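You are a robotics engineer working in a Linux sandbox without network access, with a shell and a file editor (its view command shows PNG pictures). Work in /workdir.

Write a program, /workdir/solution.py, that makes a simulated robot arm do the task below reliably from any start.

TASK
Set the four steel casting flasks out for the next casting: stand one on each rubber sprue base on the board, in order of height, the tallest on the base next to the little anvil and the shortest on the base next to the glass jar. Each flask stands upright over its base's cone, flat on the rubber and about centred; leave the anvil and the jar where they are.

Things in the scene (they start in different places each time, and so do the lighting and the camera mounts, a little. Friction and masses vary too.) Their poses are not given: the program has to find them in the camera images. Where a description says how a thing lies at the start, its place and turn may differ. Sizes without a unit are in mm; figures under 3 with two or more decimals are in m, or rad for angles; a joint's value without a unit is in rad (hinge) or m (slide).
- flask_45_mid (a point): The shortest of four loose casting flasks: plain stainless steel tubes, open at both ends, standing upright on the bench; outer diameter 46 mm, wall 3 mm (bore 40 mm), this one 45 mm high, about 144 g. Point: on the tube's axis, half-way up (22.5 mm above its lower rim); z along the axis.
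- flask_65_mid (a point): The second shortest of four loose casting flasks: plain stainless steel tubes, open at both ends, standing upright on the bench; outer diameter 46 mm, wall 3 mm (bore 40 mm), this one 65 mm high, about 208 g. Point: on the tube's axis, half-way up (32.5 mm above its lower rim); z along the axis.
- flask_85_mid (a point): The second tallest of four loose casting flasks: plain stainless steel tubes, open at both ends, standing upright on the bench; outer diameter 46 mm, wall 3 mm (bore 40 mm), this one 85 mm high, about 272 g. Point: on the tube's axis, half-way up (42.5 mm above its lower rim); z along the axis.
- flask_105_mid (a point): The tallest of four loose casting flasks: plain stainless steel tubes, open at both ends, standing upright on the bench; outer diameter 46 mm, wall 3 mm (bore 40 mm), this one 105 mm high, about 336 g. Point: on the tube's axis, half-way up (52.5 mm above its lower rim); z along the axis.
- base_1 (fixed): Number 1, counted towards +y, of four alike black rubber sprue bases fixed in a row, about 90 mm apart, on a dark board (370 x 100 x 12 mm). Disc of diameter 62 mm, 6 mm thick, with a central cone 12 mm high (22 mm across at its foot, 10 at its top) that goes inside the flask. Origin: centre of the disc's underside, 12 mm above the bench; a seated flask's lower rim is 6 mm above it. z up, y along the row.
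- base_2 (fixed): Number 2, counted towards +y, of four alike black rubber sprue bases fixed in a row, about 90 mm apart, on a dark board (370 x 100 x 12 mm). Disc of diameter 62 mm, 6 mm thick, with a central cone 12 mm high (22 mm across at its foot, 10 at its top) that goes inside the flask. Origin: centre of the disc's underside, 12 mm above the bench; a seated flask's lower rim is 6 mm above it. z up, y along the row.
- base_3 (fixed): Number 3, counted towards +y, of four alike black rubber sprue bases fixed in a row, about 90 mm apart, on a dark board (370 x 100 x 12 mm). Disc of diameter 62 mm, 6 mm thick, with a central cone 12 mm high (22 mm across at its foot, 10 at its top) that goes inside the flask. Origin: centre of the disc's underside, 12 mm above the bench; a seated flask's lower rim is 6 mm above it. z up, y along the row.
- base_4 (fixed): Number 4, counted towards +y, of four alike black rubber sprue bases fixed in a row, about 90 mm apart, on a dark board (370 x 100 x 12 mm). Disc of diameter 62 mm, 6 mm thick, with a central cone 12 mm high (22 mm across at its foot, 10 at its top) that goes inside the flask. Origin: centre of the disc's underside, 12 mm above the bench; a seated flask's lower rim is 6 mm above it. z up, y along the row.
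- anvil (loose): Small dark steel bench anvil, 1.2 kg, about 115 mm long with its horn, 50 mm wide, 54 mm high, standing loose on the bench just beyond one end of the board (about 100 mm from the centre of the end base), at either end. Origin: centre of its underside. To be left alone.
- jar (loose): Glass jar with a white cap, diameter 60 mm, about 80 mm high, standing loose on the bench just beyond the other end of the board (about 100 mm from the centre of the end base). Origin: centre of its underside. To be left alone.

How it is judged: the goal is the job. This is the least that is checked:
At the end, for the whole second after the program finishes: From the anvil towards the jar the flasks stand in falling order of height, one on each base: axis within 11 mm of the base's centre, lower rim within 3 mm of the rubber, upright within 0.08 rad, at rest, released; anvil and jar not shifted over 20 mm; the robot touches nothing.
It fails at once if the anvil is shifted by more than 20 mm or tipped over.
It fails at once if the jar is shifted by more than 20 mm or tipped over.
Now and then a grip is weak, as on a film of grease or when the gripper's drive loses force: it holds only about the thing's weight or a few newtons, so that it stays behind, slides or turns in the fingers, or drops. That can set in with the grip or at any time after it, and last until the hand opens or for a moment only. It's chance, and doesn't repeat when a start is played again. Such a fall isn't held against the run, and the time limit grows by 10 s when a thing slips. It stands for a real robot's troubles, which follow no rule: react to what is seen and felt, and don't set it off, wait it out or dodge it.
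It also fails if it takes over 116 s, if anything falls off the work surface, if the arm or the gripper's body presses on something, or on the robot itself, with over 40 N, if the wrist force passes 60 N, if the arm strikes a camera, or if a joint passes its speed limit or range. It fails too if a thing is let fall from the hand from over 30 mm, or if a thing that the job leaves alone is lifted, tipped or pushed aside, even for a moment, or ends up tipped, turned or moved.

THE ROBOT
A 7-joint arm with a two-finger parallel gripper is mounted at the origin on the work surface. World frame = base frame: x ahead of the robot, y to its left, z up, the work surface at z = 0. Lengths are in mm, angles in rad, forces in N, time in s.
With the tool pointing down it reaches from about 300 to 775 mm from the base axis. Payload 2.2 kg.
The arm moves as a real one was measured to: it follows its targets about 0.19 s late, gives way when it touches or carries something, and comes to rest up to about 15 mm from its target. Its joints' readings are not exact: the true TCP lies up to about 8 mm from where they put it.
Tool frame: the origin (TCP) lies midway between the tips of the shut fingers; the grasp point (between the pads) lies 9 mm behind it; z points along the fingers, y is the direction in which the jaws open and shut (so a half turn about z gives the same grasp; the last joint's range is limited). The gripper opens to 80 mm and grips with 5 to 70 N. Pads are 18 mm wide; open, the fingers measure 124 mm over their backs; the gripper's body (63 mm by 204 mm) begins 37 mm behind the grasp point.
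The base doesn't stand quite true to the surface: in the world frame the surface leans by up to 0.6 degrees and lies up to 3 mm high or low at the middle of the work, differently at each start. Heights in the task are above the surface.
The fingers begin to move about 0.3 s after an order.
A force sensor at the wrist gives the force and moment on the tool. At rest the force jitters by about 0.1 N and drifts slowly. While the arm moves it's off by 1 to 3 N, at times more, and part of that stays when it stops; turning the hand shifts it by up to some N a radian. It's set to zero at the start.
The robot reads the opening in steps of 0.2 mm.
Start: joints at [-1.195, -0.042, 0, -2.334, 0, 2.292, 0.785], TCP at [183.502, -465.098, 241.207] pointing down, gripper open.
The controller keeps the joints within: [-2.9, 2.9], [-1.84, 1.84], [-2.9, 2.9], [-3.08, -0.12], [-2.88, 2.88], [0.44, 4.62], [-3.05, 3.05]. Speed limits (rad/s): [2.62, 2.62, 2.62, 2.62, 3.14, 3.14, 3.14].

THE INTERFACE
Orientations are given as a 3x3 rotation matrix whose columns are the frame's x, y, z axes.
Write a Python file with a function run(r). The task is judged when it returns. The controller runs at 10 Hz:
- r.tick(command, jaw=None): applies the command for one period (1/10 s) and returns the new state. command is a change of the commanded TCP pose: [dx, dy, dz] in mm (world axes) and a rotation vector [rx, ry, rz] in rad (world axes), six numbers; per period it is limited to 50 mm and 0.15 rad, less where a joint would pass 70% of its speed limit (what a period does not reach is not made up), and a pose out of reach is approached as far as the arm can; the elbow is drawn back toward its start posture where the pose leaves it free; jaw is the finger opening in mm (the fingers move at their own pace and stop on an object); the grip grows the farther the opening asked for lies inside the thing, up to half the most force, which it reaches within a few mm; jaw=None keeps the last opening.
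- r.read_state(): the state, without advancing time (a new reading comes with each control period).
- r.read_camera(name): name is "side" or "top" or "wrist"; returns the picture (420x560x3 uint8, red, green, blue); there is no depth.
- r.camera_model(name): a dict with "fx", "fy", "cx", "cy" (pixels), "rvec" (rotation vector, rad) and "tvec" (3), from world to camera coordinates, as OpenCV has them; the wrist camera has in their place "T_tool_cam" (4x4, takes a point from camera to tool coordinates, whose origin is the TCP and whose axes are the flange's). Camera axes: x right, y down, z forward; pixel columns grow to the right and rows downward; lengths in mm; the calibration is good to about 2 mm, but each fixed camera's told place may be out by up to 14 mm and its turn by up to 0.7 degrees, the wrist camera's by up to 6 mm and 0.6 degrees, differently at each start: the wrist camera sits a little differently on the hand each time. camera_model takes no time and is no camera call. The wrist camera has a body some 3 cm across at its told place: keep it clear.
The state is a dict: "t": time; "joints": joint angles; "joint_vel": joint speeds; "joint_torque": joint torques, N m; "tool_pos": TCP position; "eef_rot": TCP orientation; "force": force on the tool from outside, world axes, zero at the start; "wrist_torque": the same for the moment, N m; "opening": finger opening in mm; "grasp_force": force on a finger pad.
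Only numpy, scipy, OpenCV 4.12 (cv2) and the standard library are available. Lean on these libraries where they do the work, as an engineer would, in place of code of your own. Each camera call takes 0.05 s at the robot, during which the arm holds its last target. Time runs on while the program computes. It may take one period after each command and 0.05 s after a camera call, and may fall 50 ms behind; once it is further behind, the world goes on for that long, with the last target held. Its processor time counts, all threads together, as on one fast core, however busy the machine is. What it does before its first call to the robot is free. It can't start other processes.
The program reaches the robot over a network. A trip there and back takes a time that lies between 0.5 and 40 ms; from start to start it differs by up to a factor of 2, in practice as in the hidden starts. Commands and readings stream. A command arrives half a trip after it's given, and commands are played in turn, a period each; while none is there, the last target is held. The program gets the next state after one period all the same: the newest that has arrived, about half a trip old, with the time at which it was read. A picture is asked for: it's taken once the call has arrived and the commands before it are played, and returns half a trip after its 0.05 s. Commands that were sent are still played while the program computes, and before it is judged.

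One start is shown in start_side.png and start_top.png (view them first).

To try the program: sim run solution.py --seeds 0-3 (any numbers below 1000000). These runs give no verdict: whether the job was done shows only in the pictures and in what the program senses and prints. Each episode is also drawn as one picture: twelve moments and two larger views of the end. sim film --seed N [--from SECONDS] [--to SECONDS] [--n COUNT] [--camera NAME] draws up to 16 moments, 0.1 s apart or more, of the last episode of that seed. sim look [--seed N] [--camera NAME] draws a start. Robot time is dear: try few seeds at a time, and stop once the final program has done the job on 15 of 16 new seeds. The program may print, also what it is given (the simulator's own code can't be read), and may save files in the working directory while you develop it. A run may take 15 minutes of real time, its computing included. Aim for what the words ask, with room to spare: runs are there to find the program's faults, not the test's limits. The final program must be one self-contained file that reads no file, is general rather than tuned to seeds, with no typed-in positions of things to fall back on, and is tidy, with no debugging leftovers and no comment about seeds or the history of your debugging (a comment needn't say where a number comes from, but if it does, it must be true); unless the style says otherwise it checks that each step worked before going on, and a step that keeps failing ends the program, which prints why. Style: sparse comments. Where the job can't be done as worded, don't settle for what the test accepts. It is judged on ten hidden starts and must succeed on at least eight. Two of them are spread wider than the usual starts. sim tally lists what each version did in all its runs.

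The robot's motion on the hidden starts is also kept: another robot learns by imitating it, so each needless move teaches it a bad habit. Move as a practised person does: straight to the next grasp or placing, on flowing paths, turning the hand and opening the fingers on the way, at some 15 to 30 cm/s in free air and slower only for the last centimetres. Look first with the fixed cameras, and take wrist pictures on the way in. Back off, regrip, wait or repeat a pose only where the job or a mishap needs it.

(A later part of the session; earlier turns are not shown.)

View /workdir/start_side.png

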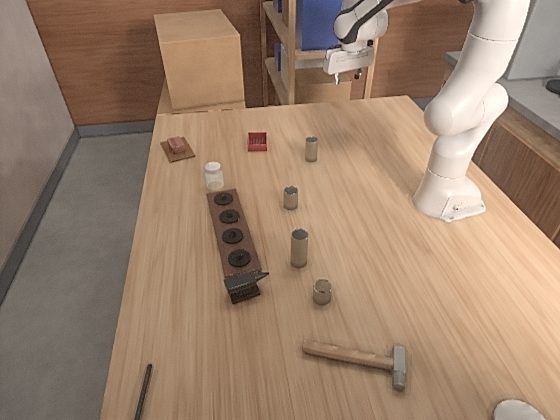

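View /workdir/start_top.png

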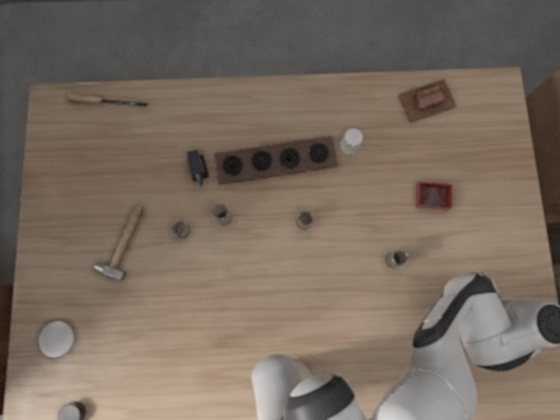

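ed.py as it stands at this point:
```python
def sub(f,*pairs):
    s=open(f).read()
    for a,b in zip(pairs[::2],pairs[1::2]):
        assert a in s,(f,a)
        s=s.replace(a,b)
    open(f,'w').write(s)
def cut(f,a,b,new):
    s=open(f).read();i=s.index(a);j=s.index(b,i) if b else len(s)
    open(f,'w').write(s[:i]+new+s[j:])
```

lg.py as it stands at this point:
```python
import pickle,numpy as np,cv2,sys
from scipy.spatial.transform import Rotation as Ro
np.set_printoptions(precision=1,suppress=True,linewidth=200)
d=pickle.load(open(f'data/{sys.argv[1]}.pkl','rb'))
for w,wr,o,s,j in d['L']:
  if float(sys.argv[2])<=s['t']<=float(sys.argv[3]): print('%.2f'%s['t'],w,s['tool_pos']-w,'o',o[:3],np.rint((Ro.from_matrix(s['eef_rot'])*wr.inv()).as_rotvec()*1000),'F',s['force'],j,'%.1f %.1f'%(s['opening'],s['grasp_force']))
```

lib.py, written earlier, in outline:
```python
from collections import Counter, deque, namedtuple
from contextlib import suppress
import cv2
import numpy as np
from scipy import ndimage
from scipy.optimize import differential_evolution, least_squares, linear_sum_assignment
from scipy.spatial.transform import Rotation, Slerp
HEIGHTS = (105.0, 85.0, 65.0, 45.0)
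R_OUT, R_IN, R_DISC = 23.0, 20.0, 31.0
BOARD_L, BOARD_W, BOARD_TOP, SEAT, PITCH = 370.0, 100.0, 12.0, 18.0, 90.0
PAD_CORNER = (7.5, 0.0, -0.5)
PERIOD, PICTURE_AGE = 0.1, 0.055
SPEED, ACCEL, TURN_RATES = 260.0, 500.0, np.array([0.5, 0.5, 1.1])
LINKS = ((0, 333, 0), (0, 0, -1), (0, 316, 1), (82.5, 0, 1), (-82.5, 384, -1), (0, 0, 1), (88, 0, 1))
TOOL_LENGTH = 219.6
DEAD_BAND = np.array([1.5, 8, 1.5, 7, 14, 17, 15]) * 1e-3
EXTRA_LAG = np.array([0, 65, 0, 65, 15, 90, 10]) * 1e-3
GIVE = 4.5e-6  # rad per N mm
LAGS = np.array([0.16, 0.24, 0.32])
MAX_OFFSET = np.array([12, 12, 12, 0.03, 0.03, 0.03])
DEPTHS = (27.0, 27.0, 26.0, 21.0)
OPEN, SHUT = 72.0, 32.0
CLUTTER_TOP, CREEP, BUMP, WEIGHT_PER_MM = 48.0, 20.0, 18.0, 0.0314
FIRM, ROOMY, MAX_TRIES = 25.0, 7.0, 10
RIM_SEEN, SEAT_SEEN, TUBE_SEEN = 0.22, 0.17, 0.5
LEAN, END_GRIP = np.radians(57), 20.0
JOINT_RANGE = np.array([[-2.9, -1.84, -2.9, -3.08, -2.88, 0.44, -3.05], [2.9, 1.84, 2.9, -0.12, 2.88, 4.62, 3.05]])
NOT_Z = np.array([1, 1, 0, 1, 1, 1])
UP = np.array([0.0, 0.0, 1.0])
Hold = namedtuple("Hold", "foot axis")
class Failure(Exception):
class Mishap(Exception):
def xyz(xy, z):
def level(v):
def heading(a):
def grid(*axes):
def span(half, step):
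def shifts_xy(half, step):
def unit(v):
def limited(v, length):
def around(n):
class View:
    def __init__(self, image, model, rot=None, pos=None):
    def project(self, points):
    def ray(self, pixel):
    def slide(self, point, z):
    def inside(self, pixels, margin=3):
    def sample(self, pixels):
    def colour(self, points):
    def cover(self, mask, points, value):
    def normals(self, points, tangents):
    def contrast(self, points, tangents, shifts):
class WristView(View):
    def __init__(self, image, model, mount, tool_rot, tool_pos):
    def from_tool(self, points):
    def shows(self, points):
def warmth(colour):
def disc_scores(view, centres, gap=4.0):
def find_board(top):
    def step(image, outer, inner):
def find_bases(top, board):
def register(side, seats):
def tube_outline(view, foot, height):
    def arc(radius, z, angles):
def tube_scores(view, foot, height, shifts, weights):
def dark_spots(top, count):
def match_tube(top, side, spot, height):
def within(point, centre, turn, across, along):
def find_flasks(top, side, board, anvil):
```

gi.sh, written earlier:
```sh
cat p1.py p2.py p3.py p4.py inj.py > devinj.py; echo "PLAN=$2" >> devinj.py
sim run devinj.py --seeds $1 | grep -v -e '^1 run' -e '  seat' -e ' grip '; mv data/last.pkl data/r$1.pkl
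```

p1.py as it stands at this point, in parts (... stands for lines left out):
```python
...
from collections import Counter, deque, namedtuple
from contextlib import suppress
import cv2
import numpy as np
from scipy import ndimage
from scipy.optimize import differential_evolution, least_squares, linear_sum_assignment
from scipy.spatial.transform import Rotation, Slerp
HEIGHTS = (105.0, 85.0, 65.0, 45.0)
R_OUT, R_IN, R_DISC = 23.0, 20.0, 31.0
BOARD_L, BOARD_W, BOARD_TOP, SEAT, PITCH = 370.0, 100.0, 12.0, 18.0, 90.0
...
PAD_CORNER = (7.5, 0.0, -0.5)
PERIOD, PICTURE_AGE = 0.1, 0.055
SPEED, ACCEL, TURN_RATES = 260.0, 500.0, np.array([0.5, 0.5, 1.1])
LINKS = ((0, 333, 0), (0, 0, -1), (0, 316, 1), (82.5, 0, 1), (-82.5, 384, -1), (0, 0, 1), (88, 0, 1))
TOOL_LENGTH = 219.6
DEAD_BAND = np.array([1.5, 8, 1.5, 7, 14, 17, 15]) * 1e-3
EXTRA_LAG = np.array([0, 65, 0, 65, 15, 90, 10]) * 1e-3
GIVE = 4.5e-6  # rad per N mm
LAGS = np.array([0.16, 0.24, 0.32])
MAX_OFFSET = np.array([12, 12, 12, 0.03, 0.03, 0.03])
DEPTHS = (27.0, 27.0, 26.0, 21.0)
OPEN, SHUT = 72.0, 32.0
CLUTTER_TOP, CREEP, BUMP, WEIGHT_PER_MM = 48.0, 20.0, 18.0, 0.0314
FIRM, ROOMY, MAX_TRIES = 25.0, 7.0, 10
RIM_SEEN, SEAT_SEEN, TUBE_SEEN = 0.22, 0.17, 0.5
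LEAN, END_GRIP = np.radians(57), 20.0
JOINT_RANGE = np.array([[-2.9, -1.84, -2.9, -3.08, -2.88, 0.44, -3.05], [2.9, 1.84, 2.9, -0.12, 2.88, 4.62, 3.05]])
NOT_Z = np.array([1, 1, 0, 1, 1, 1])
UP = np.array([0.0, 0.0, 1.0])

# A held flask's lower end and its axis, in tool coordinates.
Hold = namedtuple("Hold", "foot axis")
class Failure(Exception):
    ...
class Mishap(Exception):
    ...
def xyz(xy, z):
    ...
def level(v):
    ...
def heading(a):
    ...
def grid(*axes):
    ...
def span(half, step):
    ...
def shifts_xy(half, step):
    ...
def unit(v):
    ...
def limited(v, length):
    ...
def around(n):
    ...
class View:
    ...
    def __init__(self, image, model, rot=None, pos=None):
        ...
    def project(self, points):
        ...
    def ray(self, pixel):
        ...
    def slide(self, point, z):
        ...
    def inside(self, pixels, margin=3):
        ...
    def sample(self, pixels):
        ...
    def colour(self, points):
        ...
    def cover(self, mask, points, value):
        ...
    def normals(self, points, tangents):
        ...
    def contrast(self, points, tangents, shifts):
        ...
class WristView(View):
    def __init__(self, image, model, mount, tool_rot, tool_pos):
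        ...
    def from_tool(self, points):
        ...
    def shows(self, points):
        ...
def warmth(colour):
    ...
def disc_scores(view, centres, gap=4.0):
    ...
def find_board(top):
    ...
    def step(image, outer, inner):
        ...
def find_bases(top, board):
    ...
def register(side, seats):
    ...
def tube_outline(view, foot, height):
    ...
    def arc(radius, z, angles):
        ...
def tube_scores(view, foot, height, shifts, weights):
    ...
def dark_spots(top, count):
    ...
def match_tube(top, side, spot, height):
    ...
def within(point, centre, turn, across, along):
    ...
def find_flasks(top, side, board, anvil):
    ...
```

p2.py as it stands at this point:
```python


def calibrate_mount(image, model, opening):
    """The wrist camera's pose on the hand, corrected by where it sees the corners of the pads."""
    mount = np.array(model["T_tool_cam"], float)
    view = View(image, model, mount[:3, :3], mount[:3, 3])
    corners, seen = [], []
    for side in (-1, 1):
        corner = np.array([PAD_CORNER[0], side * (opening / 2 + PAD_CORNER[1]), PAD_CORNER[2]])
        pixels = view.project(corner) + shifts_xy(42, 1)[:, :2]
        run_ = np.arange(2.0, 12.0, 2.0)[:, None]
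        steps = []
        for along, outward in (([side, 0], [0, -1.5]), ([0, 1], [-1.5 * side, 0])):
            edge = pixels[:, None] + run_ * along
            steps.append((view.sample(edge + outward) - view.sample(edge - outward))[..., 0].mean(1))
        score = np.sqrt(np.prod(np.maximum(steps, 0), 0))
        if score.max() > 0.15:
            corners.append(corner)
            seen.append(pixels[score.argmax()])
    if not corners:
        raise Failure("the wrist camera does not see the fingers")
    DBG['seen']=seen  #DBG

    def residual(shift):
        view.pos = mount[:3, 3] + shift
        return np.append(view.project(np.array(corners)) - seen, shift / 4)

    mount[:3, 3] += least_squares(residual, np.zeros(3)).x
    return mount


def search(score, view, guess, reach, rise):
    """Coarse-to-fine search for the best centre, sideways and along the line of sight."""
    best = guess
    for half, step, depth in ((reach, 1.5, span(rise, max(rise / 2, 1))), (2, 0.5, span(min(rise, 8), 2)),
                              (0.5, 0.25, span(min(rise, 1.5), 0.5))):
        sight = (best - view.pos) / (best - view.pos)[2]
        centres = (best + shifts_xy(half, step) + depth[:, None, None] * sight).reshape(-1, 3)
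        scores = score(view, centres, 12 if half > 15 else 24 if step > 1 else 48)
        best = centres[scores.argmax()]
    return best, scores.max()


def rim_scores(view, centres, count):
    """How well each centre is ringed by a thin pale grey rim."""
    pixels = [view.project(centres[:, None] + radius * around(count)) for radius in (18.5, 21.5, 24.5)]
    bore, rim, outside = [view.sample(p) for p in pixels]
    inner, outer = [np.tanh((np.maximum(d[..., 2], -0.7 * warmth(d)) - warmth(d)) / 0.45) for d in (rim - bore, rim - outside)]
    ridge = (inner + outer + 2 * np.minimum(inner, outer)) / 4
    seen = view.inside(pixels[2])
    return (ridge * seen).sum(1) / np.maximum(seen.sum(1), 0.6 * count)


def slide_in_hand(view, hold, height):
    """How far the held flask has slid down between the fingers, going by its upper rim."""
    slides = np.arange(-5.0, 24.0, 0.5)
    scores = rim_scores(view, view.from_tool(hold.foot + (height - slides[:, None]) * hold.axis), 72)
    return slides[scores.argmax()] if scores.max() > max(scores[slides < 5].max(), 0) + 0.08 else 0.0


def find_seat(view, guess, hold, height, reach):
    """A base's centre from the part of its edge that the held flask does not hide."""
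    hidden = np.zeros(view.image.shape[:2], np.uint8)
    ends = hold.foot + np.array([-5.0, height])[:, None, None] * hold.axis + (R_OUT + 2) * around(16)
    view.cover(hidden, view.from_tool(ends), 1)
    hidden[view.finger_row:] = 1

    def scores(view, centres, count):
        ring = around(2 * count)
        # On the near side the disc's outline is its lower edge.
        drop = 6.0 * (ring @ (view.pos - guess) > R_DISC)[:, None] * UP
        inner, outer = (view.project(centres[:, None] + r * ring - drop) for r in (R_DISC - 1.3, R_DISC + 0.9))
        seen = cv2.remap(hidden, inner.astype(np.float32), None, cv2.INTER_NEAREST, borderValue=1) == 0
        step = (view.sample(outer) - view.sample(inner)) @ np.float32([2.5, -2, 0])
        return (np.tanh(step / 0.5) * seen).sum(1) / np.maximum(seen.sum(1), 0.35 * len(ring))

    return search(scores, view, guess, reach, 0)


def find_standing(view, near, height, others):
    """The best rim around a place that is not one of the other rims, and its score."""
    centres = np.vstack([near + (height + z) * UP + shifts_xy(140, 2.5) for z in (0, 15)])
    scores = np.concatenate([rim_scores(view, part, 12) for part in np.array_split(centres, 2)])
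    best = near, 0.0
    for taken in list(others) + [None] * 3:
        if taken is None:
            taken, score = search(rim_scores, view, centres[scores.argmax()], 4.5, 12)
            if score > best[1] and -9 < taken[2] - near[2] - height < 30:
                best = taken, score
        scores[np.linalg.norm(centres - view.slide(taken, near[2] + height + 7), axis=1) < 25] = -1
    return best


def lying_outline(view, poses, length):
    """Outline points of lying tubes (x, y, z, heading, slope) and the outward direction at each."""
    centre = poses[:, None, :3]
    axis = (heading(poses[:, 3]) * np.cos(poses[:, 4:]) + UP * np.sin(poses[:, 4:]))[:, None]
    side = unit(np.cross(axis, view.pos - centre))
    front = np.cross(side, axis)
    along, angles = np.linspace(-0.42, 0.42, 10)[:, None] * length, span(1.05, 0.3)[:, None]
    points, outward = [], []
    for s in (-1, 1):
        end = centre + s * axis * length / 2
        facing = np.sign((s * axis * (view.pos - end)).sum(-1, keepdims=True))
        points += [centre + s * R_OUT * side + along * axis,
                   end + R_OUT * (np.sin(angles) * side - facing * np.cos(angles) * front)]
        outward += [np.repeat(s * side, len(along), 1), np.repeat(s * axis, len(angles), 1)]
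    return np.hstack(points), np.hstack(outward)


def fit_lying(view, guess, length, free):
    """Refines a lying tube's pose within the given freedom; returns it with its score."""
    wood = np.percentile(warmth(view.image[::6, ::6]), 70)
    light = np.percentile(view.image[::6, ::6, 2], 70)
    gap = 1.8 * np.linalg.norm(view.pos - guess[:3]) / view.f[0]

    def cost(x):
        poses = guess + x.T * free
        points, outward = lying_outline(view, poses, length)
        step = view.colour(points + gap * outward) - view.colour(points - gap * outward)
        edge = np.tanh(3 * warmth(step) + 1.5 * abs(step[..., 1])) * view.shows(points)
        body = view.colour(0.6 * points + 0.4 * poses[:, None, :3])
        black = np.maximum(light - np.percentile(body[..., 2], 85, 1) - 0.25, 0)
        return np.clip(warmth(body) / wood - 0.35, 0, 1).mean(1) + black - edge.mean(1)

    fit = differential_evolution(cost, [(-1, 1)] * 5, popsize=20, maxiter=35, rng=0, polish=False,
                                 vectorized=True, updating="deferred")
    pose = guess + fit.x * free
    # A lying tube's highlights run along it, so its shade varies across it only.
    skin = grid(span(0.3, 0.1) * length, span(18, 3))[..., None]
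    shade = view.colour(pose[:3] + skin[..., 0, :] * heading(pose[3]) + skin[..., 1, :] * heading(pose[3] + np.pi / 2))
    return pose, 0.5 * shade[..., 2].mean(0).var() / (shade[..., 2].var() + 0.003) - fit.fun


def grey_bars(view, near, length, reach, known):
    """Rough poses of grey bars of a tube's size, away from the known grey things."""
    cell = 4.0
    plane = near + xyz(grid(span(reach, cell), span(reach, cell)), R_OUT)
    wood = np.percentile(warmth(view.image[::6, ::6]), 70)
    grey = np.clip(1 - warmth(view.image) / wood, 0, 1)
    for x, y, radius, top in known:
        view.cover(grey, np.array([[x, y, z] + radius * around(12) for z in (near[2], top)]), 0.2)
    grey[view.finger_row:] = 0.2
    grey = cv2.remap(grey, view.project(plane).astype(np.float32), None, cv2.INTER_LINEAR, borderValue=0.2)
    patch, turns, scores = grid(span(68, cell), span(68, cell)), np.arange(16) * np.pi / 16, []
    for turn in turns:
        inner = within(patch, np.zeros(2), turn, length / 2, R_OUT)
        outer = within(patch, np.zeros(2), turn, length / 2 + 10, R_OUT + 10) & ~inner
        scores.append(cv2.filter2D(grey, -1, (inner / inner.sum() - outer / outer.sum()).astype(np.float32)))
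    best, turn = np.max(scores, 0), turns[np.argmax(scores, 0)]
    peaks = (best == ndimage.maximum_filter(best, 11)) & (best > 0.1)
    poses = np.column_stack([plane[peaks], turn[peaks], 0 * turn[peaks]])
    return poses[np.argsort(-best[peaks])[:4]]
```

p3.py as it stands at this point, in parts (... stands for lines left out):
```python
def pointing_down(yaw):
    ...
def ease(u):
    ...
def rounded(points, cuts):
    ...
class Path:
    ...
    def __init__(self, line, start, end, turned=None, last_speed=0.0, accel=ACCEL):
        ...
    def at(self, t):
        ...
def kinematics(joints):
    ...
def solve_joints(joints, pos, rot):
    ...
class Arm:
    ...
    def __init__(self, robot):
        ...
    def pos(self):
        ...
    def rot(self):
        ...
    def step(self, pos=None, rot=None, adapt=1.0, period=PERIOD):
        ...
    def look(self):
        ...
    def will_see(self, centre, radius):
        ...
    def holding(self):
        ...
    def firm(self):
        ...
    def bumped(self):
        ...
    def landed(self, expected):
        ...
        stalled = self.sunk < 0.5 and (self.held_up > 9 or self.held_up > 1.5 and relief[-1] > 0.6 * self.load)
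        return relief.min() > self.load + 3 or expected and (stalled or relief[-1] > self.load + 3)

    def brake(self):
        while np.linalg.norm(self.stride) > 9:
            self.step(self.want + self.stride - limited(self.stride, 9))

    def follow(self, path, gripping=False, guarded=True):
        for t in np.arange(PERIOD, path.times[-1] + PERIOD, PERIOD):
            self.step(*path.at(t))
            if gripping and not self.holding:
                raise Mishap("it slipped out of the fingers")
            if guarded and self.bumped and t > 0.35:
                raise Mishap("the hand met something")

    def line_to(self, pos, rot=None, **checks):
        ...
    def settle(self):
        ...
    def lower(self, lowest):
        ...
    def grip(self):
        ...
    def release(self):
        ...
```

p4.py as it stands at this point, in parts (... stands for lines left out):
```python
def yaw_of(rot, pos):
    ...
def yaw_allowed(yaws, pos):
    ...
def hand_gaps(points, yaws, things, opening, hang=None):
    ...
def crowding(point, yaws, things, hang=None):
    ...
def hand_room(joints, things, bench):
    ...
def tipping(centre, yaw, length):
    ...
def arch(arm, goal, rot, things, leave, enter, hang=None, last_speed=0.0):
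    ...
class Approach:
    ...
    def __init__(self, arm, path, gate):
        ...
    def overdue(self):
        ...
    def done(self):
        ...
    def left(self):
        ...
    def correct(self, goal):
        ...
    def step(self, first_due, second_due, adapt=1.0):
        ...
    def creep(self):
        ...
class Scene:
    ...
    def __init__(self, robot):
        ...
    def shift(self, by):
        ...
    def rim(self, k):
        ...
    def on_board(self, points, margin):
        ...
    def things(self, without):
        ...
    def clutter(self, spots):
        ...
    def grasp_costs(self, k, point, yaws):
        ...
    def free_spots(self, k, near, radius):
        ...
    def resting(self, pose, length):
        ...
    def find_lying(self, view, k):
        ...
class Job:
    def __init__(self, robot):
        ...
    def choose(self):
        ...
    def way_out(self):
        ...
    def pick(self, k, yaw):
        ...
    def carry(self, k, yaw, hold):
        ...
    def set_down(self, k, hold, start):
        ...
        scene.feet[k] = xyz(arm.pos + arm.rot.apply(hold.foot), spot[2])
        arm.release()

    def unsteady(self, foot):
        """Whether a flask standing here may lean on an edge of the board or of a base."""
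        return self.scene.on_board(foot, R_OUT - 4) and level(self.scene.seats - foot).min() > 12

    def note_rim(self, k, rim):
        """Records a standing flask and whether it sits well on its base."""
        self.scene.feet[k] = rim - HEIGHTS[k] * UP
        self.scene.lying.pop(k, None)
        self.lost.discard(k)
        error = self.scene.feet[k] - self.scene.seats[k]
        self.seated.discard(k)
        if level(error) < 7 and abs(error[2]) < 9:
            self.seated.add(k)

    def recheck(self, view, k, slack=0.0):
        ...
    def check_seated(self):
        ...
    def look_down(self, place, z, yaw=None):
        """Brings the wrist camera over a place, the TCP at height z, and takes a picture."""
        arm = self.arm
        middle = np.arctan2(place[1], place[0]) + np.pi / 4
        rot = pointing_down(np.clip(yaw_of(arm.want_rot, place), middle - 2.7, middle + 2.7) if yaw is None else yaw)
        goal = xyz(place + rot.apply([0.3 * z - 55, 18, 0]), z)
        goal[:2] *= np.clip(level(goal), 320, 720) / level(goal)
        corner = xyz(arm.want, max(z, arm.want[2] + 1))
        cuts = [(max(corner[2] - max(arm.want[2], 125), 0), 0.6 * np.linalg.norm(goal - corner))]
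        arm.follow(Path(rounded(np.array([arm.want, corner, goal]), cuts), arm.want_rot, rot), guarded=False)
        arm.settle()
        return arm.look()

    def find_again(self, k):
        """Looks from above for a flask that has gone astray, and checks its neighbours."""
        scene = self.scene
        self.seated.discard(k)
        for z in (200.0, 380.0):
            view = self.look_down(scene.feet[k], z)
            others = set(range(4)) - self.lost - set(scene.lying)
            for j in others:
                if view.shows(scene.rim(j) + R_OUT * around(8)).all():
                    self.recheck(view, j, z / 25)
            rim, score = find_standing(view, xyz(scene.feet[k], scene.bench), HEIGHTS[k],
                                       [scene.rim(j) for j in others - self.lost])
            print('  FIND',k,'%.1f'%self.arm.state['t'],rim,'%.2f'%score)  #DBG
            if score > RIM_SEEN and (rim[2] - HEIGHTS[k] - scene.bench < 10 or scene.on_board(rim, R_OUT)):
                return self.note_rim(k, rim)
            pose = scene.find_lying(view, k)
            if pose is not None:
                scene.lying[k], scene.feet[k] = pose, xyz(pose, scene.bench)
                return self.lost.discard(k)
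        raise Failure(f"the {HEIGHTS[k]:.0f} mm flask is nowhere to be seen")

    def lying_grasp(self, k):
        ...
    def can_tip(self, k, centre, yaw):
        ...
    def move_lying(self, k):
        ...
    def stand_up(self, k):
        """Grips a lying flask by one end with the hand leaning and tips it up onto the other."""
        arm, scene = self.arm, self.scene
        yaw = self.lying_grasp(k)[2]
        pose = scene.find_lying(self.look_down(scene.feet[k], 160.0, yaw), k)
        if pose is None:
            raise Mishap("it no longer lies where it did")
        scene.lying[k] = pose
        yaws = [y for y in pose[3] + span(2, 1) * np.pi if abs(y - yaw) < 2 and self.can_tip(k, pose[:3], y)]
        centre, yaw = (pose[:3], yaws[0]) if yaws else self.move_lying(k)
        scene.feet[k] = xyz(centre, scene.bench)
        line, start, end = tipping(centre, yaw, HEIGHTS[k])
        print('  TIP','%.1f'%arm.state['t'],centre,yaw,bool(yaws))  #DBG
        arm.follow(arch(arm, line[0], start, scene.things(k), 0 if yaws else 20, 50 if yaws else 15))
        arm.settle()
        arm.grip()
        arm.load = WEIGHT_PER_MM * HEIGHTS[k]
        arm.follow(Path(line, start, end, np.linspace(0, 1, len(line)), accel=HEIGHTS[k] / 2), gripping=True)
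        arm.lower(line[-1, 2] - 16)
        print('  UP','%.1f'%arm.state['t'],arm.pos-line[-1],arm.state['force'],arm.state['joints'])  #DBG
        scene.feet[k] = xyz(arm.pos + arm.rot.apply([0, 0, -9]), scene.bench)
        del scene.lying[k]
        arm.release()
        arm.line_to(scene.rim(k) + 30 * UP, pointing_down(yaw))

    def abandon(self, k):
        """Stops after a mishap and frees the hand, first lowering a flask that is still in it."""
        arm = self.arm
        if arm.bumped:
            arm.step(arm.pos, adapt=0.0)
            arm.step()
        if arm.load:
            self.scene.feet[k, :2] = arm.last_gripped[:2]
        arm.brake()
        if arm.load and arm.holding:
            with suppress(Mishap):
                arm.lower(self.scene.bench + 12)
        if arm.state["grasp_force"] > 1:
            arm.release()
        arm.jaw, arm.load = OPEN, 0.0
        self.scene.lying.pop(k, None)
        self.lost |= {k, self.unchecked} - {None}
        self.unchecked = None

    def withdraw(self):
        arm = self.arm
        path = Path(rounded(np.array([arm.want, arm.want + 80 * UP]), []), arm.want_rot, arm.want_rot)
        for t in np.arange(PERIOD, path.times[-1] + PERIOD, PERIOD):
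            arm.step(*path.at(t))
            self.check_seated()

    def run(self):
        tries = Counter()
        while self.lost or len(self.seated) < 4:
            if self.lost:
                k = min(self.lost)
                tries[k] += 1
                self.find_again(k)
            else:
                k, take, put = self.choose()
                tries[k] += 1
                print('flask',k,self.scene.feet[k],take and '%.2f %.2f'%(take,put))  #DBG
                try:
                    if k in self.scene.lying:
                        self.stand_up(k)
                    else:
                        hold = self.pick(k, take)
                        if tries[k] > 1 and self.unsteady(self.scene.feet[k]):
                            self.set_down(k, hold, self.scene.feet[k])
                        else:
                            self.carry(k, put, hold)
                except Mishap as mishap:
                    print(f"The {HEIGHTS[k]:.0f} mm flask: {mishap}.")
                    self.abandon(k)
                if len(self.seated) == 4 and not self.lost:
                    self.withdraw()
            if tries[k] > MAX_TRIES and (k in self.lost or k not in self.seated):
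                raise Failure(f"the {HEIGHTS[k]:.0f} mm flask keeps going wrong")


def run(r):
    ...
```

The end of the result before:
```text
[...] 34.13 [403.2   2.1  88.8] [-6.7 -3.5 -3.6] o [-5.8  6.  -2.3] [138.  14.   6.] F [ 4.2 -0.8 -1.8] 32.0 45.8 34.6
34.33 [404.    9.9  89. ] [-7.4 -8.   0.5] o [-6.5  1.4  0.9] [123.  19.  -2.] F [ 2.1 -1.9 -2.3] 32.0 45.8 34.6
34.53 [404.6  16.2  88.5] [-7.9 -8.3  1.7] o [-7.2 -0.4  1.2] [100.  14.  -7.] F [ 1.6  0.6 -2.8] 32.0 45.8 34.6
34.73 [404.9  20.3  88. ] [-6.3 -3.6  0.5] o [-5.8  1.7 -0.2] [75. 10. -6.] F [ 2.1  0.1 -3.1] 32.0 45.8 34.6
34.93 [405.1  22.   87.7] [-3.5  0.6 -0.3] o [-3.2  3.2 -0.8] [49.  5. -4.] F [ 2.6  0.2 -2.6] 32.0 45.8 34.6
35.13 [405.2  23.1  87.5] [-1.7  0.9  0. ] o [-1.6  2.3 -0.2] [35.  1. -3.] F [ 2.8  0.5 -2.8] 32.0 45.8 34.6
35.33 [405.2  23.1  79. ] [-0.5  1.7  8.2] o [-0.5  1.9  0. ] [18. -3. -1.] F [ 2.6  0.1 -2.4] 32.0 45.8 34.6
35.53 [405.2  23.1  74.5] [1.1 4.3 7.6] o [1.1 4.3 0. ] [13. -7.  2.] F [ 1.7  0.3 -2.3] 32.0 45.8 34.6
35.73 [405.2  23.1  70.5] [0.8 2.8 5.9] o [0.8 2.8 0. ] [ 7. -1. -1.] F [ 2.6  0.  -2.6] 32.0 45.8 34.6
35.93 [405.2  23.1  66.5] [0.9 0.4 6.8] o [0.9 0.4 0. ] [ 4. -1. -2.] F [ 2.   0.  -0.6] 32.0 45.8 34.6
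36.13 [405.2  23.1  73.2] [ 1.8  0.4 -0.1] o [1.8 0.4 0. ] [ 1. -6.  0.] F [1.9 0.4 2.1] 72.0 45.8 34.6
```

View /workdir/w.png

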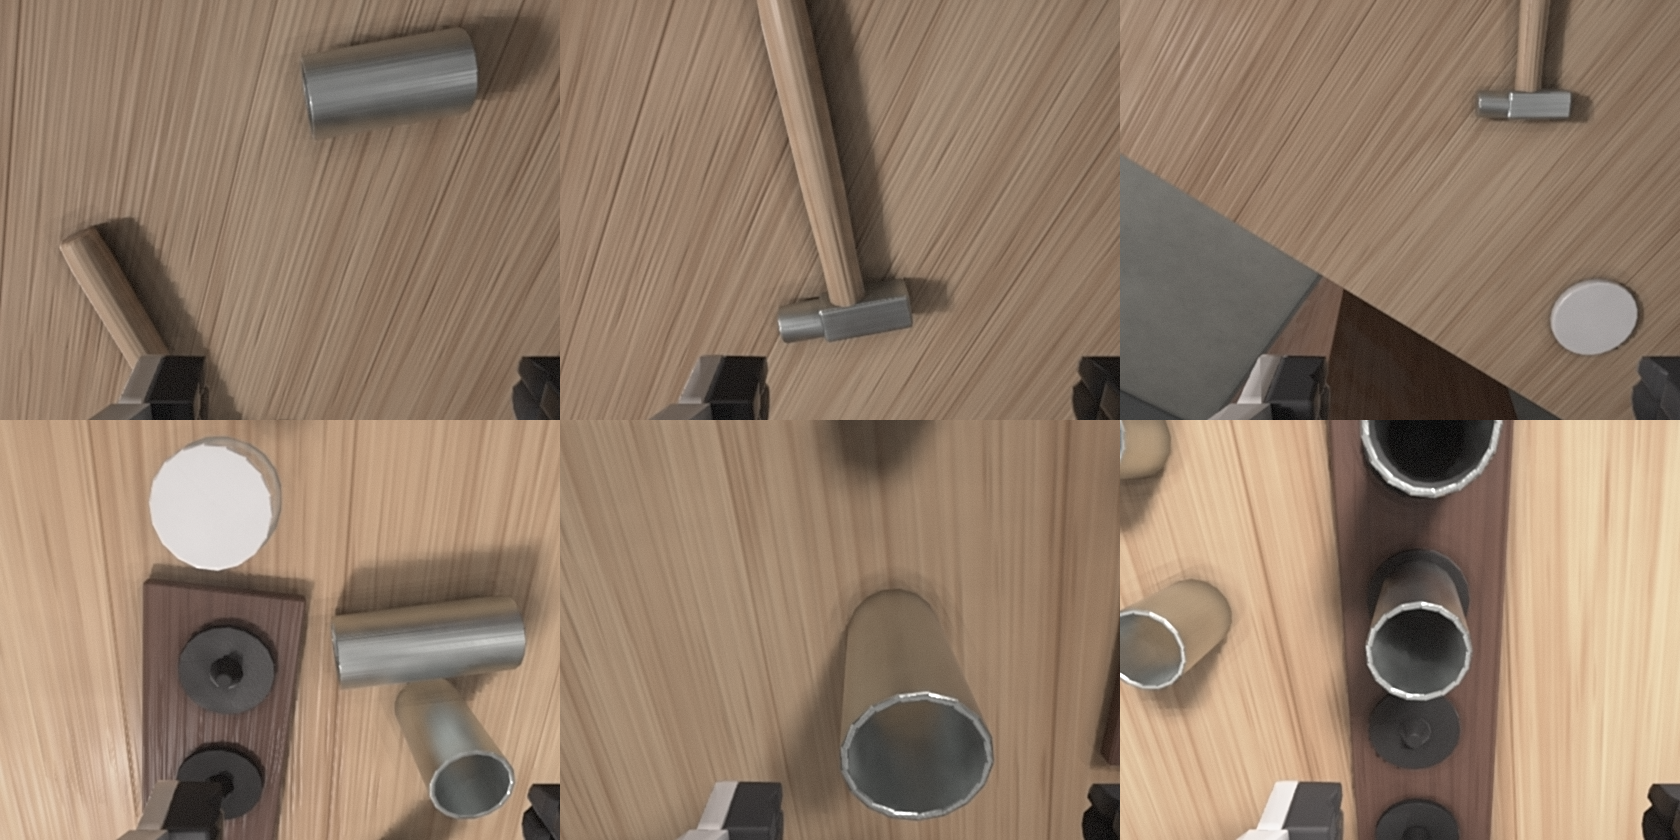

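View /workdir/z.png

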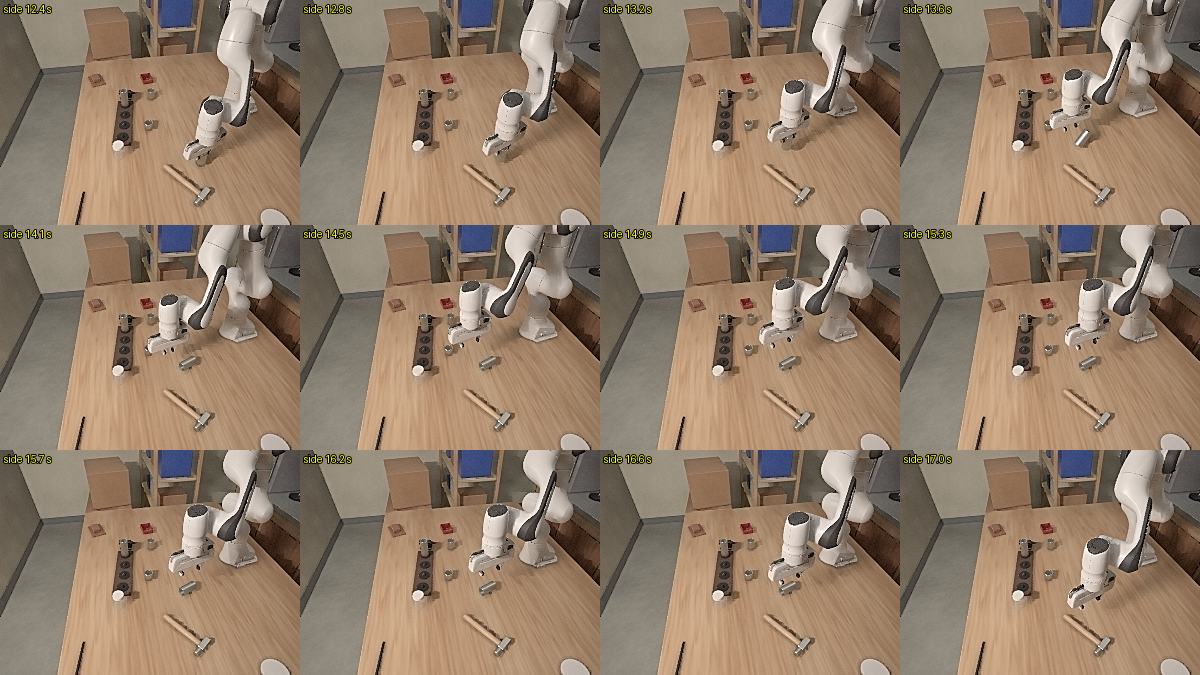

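```bash
cd /workdir; python3 - <<'E'
from ed import *
sub('p1.py',"0.22, 0.17, 0.5","0.4, 0.17, 0.5")
sub('p2.py',"    scores = np.concatenate([rim_scores(view, part, 12) for part in np.array_split(centres, 2)])\n","    centres = centres[view.shows(centres)]\n    if not len(centres):\n        return near, 0.0\n    scores = rim_scores(view, centres, 12)\n")
sub('p3.py',"guarded=True):","guarded=True, watch=None):","            if gripping and","            if watch:\n                watch()\n            if gripping and")
sub('p4.py',"arm.want_rot, rot), guarded=False)","arm.want_rot, rot),\n                   guarded=False, watch=self.check_seated)",
"def note_rim(self, k, rim):","def note_rim(self, k, rim, tolerance=7.0):","level(error) < 7 ","level(error) < tolerance ","return self.note_rim(k, rim)","return self.note_rim(k, rim, 10.0)",
"line[-1, 2] - 16","line[-1, 2] - 20","self.withdraw()","self.arm.line_to(self.arm.want + 70 * UP, guarded=False, watch=self.check_seated)",
"if score > RIM_SEEN and (rim[2]","if score > RIM_SEEN + 0.1 and (rim[2]")
cut('p4.py',"    def withdraw","    def run(self","")
E
f() { bash gi.sh "$@" | grep -v ' rim'; }; f 12 "{0:('drop',8)}"; f 15 "{1:('drop',9)}"; f 16 "{3:('drop',17)}"
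```

```text
seed 12: ran (32.4 s, 0.45 s of it while the program computed)
  peaks (forces smoothed over 0.04 s; joint_speed as a share of its limit): {'wrist_N': 4.08, 'joint_speed': 0.31}
  printed:
    flask 0 [541.3 -90.1   0. ] -1.50 -1.70
    The 105 mm flask: it slipped out of the fingers.
      FIND 0 8.1 [ 648.8 -125.2  125. ] 0.97
    flask 1 [336.8 356.7  -0.5] -1.20 -1.60
      down 16.4 [0.5 3.  1.6] [-1.4  0.2  1. ]
    flask 2 [ 479.2 -182.1   -0.5] -1.70 -1.70
      CHECK 1 17.5 [0.2 3.5 0. ] 0.93
      down 23.6 [ 1.  -0.8  0.5] [-2.1 -0.   0.8]
    flask 3 [536.2  87.2  -0.5] -1.10 -1.60
      CHECK 2 24.7 [ 0.8 -1.5  0. ] 0.91
      down 29.6 [-0.3 -0.1 -2. ] [-3.9 -1.   6.3]
      CHECK 3 30.6 [ 0.6 -1.7  1.5] 0.93
    All four flasks stand on their bases.
seed 12 drawn, picture: /workdir/pics/film_57_12.png
seed 15: ran (32.57 s, 0.38 s of it while the program computed)
  peaks (forces smoothed over 0.04 s; joint_speed as a share of its limit): {'wrist_N': 22.06, 'joint_speed': 0.34}
  printed:
    flask 0 [508.3 349.1   0. ] -1.40 -1.70
      down 10.3 [ 0.3  1.1 -4.1] [-2.2  0.9  3.8]
    flask 1 [452.8 -98.1   0.5] -1.30 -1.70
      CHECK 0 11.4 [1.1 2.5 1. ] 0.92
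    The 85 mm flask: it slipped out of the fingers.
      FIND 1 17.3 [561.2 -70.2 101.5] 0.98
    flask 2 [ 403.5 -242.7    0.5] -2.50 -1.90
      down 23.9 [ 0.6 -1.1  0.5] [-3.7  0.2  4.7]
    flask 3 [463.2  58.7   0.5] -1.10 -1.60
      CHECK 2 24.9 [ 0.2 -3.2  4.5] 0.96
      down 29.7 [ 0.1 -0.1  2.3] [ 0.5 -0.8 -0.7]
      CHECK 3 30.8 [ 1.8 -1.4  2.5] 0.94
    All four flasks stand on their bases.
seed 15 drawn, picture: /workdir/pics/film_58_15.png
seed 16: ran (43.35 s, 0.38 s of it while the program computed)
  peaks (forces smoothed over 0.04 s; joint_speed as a share of its limit): {'wrist_N': 7.01, 'joint_speed': 0.48}
  printed:
    flask 0 [ 345.3 -329.4    0. ] -1.40 -1.60
      down 6.9 [-0.9 -0.6 -0.1] [-3.8  0.9  4.3]
    flask 1 [515.7 211.    5.5] -1.60 -1.60
      CHECK 0 8.0 [-1.1 -0.2 -1. ] 0.89
      down 14.3 [-1.4  1.   0.1] [-2.8  0.4  0.9]
    flask 2 [471.4 111.6   5.5] -1.60 -1.60
      CHECK 1 15.4 [-2.   2.  -1.5] 0.89
      down 20.6 [ 0.5 -0.7  0.1] [-1.3 -0.   0.9]
    flask 3 [ 499.3 -181.5    5.5] -0.40 -1.50
      CHECK 2 21.6 [ 0.7 -1.3 -2. ] 0.92
      WEAK 26.8 0.0 [ 0.3  0.8 -0.1] 0 (np.float64(59.770055325106824), np.float64(86.41374259838852))
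    The 45 mm flask: it slipped out of the fingers.
      CHECK 2 29.0 [ 2.6 -1.7 -1. ] 0.98
      FIND 3 29.0 [622.5 106.1  65. ] 0.84
    flask 3 [622.5 106.1  20. ] -1.48 -1.58
    flask 3 [497.2  32.7   5.5] -0.58 -1.48
      down 40.5 [ 0.1 -0.  -3.4] [-4.  -2.5  7.2]
      CHECK 3 41.6 [ 0.2 -1.2  1. ] 0.90
    All four flasks stand on their bases.
seed 16 drawn, picture: /workdir/pics/film_59_16.png
```

```bash
cd /workdir; python3 -c "
import pickle,numpy as np
for l in pickle.load(open('data/r15.pkl','rb'))['L']:
  if np.linalg.norm(l[3]['force'])>6.5: print(l[3]['t'],l[3]['force'].round(1),l[3]['tool_pos'].round())"; python3 lg.py r15 15 16.2; f() { bash gi.sh "$@" | grep -v ' rim'; }; f 1 "{0:('drop',13)}"; f 17 "{1:('drop',13)}"
```

```text
15.2917 [-7.1  0.2 16. ] [568. -73. 104.]
15.3917 [-7.2  0.  19.3] [566. -73. 105.]
15.4917 [-8.9 -0.4 21.4] [564. -72. 105.]
15.19 [564.2 -71.1  90.9] [ 3.3 -0.5 13.1] o [ 2.4 -0.1  2. ] [  0. -10.   3.] F [ 0.2 -0.1  2.1] 32.0 49.4 1.3
15.29 [563.6 -71.2  86.1] [ 4.2 -1.7 17.8] o [ 2.2 -1.9  7.4] [ -1. -11.   1.] F [-7.1  0.2 16. ] 32.0 46.8 8.2
15.39 [563.3 -71.3  82.2] [ 3.2 -1.5 22.9] o [ 1.6 -1.8 12.1] [ -1. -11.   1.] F [-7.2  0.  19.3] 32.0 37.9 9.0
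15.49 [566.5 -72.8 105.1] [-2.3  0.4 -0.1] o [ 0. -0.  0.] [-0. -8.  1.] F [-8.9 -0.4 21.4] 32.0 32.9 10.3
15.59 [566.5 -72.8 105.1] [-3.1  0.7  0.9] o [-0.5 -0.6 18.5] [ 0. -6.  1.] F [-0.8 -0.3  0.4] 32.0 32.1 0.1
15.69 [566.5 -72.8 107.6] [-0.   0.8  2.1] o [ 1.4  0.1 15.1] [ 0. -5.  2.] F [-0.   0.  -0.3] 72.0 32.1 0.0
15.79 [566.5 -72.8 115.1] [ 2.1  0.7 -3.7] o [2.3 0.6 7.5] [-0. -9.  2.] F [-0.2 -0.   0.5] 72.0 32.1 0.0
15.89 [566.5 -72.8 127.6] [  0.9   0.8 -17.7] o [0.9 0.8 2.4] [ 0. -4.  2.] F [ 0.4  0.4 -0.1] 72.0 32.1 0.0
15.99 [566.2 -72.8 144.4] [ -0.5   1.1 -33.9] o [-0.8  1.  -2.6] [1. 5. 2.] F [-0.9 -1.7  0.2] 72.0 34.7 0.0
16.09 [565.6 -72.9 159.5] [ -0.9   1.3 -41.4] o [-1.8  1.2 -5.4] [ 3. 15.  2.] F [-0.8  0.7 -0.7] 72.0 43.6 0.0
16.19 [564.6 -73.  172. ] [  0.    1.5 -38. ] o [-1.6  1.3 -3.8] [ 3. 19.  2.] F [ 1.2  0.2 -1.7] 72.0 53.4 0.0
seed 1: ran (62.39 s, 0.72 s of it while the program computed)
  peaks (forces smoothed over 0.04 s; joint_speed as a share of its limit): {'wrist_N': 8.02, 'joint_speed': 0.47}
  printed:
    flask 0 [507.7 341.7   0. ] -0.40 -1.20
      WEAK 7.7 0.0 [-1.  -1.1  3. ] 0 (np.float64(117.31318429830074), np.float64(58.33129049131274))
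    The 105 mm flask: it slipped out of the fingers.
      FIND 0 9.9 [627.6  43.4 115.5] 0.17
        bar [523.3 111.2  21.2] 0.14 0.01 0.94
    flask 1 [491.6  36.7  -2. ] -1.24 -1.34
      down 15.4 [-0.2  0.9  3.1] [-1.2  0.2  0.7]
    flask 0 [523.3 111.2  -2. ] None
      CHECK 1 16.5 [ 0.8  1.6 -0.5] 0.77
        bar [524.7 120.2  22.5] 0.14 -0.02 0.84
      MOVE 18.5 [524.7 120.2  16.5] 0.13679618724558992 [444.7 160.2  21. ] 1.4456433280265906
      TIP 24.6 [446.2 160.4  21. ] 1.4456433280265906 False
      UP 33.1 [  2.    2.8 -11.5] [-2.8  4.8 -0.1] [ 0.6  0.5 -0.  -2.  -0.5  2.1  0.3]
    flask 0 [457.8 240.1  -2. ] 1.65 1.75
      down 40.3 [-0.4  2.2 -0.7] [-3.7  3.9  1.1]
    flask 2 [ 412.6 -184.5   -2. ] 1.75 1.75
      CHECK 0 41.4 [-1.8  4.5  1. ] 0.74
      WEAK 44.6 5.100204351019784 [-2.3  3.3  0.3] 0 (np.float64(442.15760349374926), np.float64(-15.905512444361719))
    flask 2 [ 411.1 -190.3    2.5] 1.75 1.75
      down 52.4 [ 0.3 -2.  -0.1] [-3.   2.9  0.5]
    flask 3 [570.6  19.4  -2. ] 3.05 1.95
      CHECK 2 53.5 [ 0.4 -3.1  0.5] 0.82
      down 59.5 [-0.1 -0.8  2.2] [-6.1  0.6  5.7]
      CHECK 3 60.6 [ 1.2 -0.9 -2.5] 0.87
    All four flasks stand on their bases.
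seed 1 drawn, picture: /workdir/pics/film_60_1.png
seed 17: ran (60.01 s, 1.18 s of it while the program computed)
  peaks (forces smoothed over 0.04 s; joint_speed as a share of its limit): {'wrist_N': 5.76, 'joint_speed': 0.43}
  printed:
    flask 0 [466.9  23.    0. ] -1.40 -1.60
      down 8.3 [-1.1  1.2 -0.5] [-1.   0.9  0.4]
    flask 1 [481.4 110.5   2.5] -1.60 -1.60
      CHECK 0 9.3 [-2.4  2.6 -1. ] 0.96
      WEAK 14.4 0.0 [-0.9  1.   0.3] 0 (np.float64(102.78217917560072), np.float64(56.80737318685988))
    The 85 mm flask: it slipped out of the fingers.
      FIND 1 16.7 [ 542.5 -179.2   99. ] 0.16
        bar [ 500.1 -188.9   24.2] 0.77 -0.00 0.46
        bar [603.4 -39.6  45.5] -0.48 0.25 0.08
        bar [ 591.3 -126.2   47.7] -0.10 0.43 -0.06
      FIND 1 19.2 [604.4   3.   96.5] 0.20
        bar [ 498.4 -193.1   24.6] 0.73 -0.00 0.86
    flask 1 [ 498.4 -193.1    2.5] None
        bar [ 503.3 -177.5   24. ] 0.78 0.00 0.77
        bar [ 505.  -306.2   27. ] 1.20 -0.02 0.01
      MOVE 22.7 [ 509.  -171.8   18.1] 0.7835273855277504 [ 429.  -171.8   25.5] 0.7190090902802986
      TIP 28.2 [ 430.6 -173.1   25.5] 0.7190090902802986 False
      UP 36.6 [  2.1   0.  -14.9] [-1.3 -0.8  1. ] [-0.1  0.5 -0.1 -2.1 -0.5  2.2  0.3]
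    flask 1 [ 483.4 -128.6    2.5] 1.12 1.42
      down 42.5 [-2.1  1.3  2.9] [-4.   0.4  6.6]
    flask 2 [ 504.7 -280.9    2.5] 2.82 1.82
      CHECK 1 43.6 [-1.8  4.5 -3. ] 0.83
      down 49.8 [ 0.6 -0.6 -0.7] [-0.4 -1.3  0.3]
    flask 3 [487.6 228.7   2.5] 1.62 1.52
      CHECK 2 50.8 [ 0.3  0.6 -1.5] 0.80
      down 57.2 [1.6 1.3 0.4] [-1.8 -1.5  2.3]
      CHECK 3 58.2 [1.6 2.3 1. ] 0.81
    All four flasks stand on their bases.
seed 17 drawn, picture: /workdir/pics/film_61_17.png
```

```bash
cd /workdir; python3 - <<'E'
from ed import *
sub('p1.py',"np.radians(57), 20.0","np.radians(57), 18.0")
sub('p4.py',"""        if arm.bumped:
            arm.step(arm.pos, adapt=0.0)
""","""        if arm.bumped or arm.stride[2] < -level(arm.stride) / 2:
            arm.step(arm.pos + 5 * UP, adapt=0.0)
""")
E
f() { bash gi.sh "$@" | grep -v ' rim'; }; f 15 "{0:('drop',19)}"; f 4 "{0:('drop',15)}"
```

```text
seed 15: ran (24.15 s, 1.73 s of it while the program computed)
  peaks (forces smoothed over 0.04 s; joint_speed as a share of its limit): {'wrist_N': 4.41, 'joint_speed': 0.39}
  printed:
    flask 0 [508.3 349.1   0. ] -1.40 -1.70
      WEAK 8.5 0.0 [ 0.2 -1.7 -0.2] 0 (np.float64(93.06240419295426), np.float64(55.93240827295962))
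    The 105 mm flask: it slipped out of the fingers.
      CHECK 1 10.6 [-18.8 -16.7 -11. ] 0.72
      FIND 0 10.6 [ 491.4 -114.1  120. ] 0.17
        bar [546.6 -71.1  47. ] 2.79 -0.32 -0.07
        bar [ 469.4 -137.    30. ] 2.65 -0.19 0.06
        bar [574.7 -77.3  44.3] -0.10 -0.25 -0.01
      CHECK 1 13.2 [ 3.4 -4.3  4. ] 0.84
      CHECK 3 13.2 [  2.2 -12.2  -4.5] 0.77
      FIND 0 13.2 [457.5 -18.3 106.5] 0.14
        bar [ 458.6 -171.5   24.1] 1.00 0.05 0.74
        bar [ 578.2 -161.8   38.8] 3.39 0.25 -0.08
        bar [ 553.4 -136.5   52.1] 1.41 -0.17 -0.30
        bar [539.  -83.8  39. ] 3.20 -0.18 -0.07
    flask 1 [ 432.8 -110.7  -11. ] -0.79 -1.59
      down 19.7 [-0.4 -0.1 -4.4] [-3. -1.  4.]
    flask 0 [ 458.6 -171.5    0. ] None
      CHECK 1 20.8 [ 0.4 -3.6  6. ] 0.76
        bar [ 455.4 -166.3   21.6] 0.98 0.01 0.86
    Stopped: there is no room to stand the fallen flask up.
seed 15 drawn, picture: /workdir/pics/film_62_15.png
seed 4: ran (55.65 s, 0.78 s of it while the program computed)
  peaks (forces smoothed over 0.04 s; joint_speed as a share of its limit): {'wrist_N': 8.85, 'joint_speed': 0.43}
  printed:
    flask 0 [560.  235.9   0. ] -1.50 -1.70
      WEAK 7.7 0.0 [0.9 3.1 0.4] 0 (np.float64(138.60250121153376), np.float64(56.03883311403774))
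    The 105 mm flask: it slipped out of the fingers.
      CHECK 3 9.9 [ 3.2 -9.3 -3.5] 0.92
      FIND 0 9.9 [564.  -69.4 120.5] 0.13
        bar [525.7 -86.1  26.5] 0.17 -0.00 0.87
    flask 0 [525.7 -86.1   5. ] None
        bar [523.7 -84.   28.1] 0.17 -0.01 0.90
      MOVE 12.7 [515.8 -85.4  22.1] 0.17302270115432192 [ 475.8 -245.4   28. ] 0.6237973148205429
      TIP 18.0 [ 477.9 -245.8   28. ] 0.6237973148205429 False
      UP 26.2 [  3.    1.7 -11.1] [-2.   3.8 12.7] [-0.1  0.6 -0.2 -1.8 -0.4  2.   0.2]
    flask 0 [ 543.7 -199.     5. ] 1.02 1.32
      down 32.6 [ 0.6 -1.7 -0.5] [ 1.9  1.1 -1. ]
    flask 1 [ 406.8 -156.6    5. ] 1.42 1.42
      CHECK 0 33.7 [0.3 0.7 1. ] 0.82
      down 39.5 [0.1 0.6 1.7] [2.1 1.6 0.1]
    flask 2 [445.4  90.8   5. ] 1.42 1.42
      CHECK 1 40.6 [-0.7  1.8 -1. ] 0.85
      down 46.6 [-0.4 -0.6  0. ] [1.2 1.  0.5]
    flask 3 [558.   -3.2   1.5] 2.12 1.52
      CHECK 2 47.7 [-1.2 -0.3 -1.5] 0.85
      down 52.8 [ 0.2 -0.4  0.1] [1.3 0.3 2.4]
      CHECK 3 53.9 [ 0.9 -1.  -1.5] 0.90
    All four flasks stand on their bases.
seed 4 drawn, picture: /workdir/pics/film_63_4.png
```

```bash
cd /workdir; cat > t9.py <<'E'
import lib,pickle,time,sys
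from lib import *
import collections
src=open('lib.py').read().split('\n')
class R:
    def __init__(s,d):s.d=d
    def read_camera(s,n):return s.d[n]
    def camera_model(s,n):return s.d[n+'_m']
class A:pass
for sd,yaw in ((15,-2.16),(15,.98)):
    d=pickle.load(open(f'data/s{sd}.pkl','rb'));J=Job.__new__(Job);J.scene=S=Scene(R(d));J.arm=A();S.feet[1]=S.seats[1]
    p=np.array([455,-166,17.]);q=solve_joints(d['state']['joints'],xyz(p,160.),pointing_down(yaw));print(q);J.arm.state={'joints':q if q is not None else d['state']['joints']}
    C=collections.Counter()
    def tr(f,e,a):
        if e=='return' and f.f_code.co_name=='can_tip':C[src[f.f_lineno-2][:60],bool(a),f.f_locals['joints'] is None]+=1
    sp=S.free_spots(0,p,80);print(len(sp),sp[:,:2].round().tolist());sys.setprofile(tr)
    for s in sp[:40]:
        for n in np.arctan2(s[1],s[0])+np.array([-1.6, -1.1, -0.6, 0.6, 1.1, 1.6]):
            if abs(n-yaw)<3:J.can_tip(0,s+23*UP,n)
    sys.setprofile(None);[print(c) for c in C.items()]
E
cat p1.py p2.py p3.py p4.py > lib.py; python3 t9.py
```

```text
[-0.87238035  0.08105542  0.51777409 -2.44485438 -0.06831495  2.51421392
  2.64471291]
49 [[375.0, -126.0], [415.0, -126.0], [335.0, -126.0], [375.0, -86.0], [335.0, -86.0], [415.0, -86.0], [375.0, -46.0], [415.0, -46.0], [375.0, -6.0], [295.0, -286.0], [255.0, -246.0], [335.0, -326.0], [375.0, -366.0], [335.0, 74.0], [335.0, 114.0], [375.0, 154.0], [335.0, 154.0], [415.0, 194.0], [375.0, 194.0], [455.0, 194.0], [335.0, 194.0], [295.0, 194.0], [415.0, 234.0], [375.0, 234.0], [455.0, 234.0], [335.0, 234.0], [495.0, 234.0], [295.0, 234.0], [255.0, 234.0], [375.0, 274.0], [415.0, 274.0], [455.0, 274.0], [335.0, 274.0], [495.0, 274.0], [295.0, 274.0], [375.0, 314.0], [415.0, 314.0], [335.0, 314.0], [455.0, 314.0], [495.0, 314.0], [375.0, 354.0], [415.0, 354.0], [495.0, 354.0], [455.0, 354.0], [415.0, 394.0], [495.0, 394.0], [455.0, 394.0], [495.0, 434.0], [455.0, 434.0]]
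(('        if np.any(level(things[:, :3] - line[-1]) - things[:', False, False), 19)
(('            if joints is None or hand_room(joints, things, s', False, True), 105)
(('        if self.scene.on_board(np.array([centre, line[0], li', False, False), 15)
(('        swept = grid(span(1, 0.2) * (HEIGHTS[k] / 2 + 70), s', True, False), 3)
(('        swept = grid(span(1, 0.2) * (HEIGHTS[k] / 2 + 70), s', False, False), 2)
(('            if joints is None or hand_room(joints, things, s', False, False), 1)
[-0.70374578  0.07488328  0.35084033 -2.44510991 -0.04386249  2.51499002
 -0.51287439]
49 [[375.0, -126.0], [415.0, -126.0], [335.0, -126.0], [375.0, -86.0], [335.0, -86.0], [415.0, -86.0], [375.0, -46.0], [415.0, -46.0], [375.0, -6.0], [295.0, -286.0], [255.0, -246.0], [335.0, -326.0], [375.0, -366.0], [335.0, 74.0], [335.0, 114.0], [375.0, 154.0], [335.0, 154.0], [415.0, 194.0], [375.0, 194.0], [455.0, 194.0], [335.0, 194.0], [295.0, 194.0], [415.0, 234.0], [375.0, 234.0], [455.0, 234.0], [335.0, 234.0], [495.0, 234.0], [295.0, 234.0], [255.0, 234.0], [375.0, 274.0], [415.0, 274.0], [455.0, 274.0], [335.0, 274.0], [495.0, 274.0], [295.0, 274.0], [375.0, 314.0], [415.0, 314.0], [335.0, 314.0], [455.0, 314.0], [495.0, 314.0], [375.0, 354.0], [415.0, 354.0], [495.0, 354.0], [455.0, 354.0], [415.0, 394.0], [495.0, 394.0], [455.0, 394.0], [495.0, 434.0], [455.0, 434.0]]
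(('        if np.any(level(things[:, :3] - line[-1]) - things[:', False, False), 23)
(('            if joints is None or hand_room(joints, things, s', False, True), 117)
(('            if joints is None or hand_room(joints, things, s', False, False), 44)
(('        if self.scene.on_board(np.array([centre, line[0], li', False, False), 16)
(('        swept = grid(span(1, 0.2) * (HEIGHTS[k] / 2 + 70), s', True, False), 35)
(('        swept = grid(span(1, 0.2) * (HEIGHTS[k] / 2 + 70), s', False, False), 1)
```

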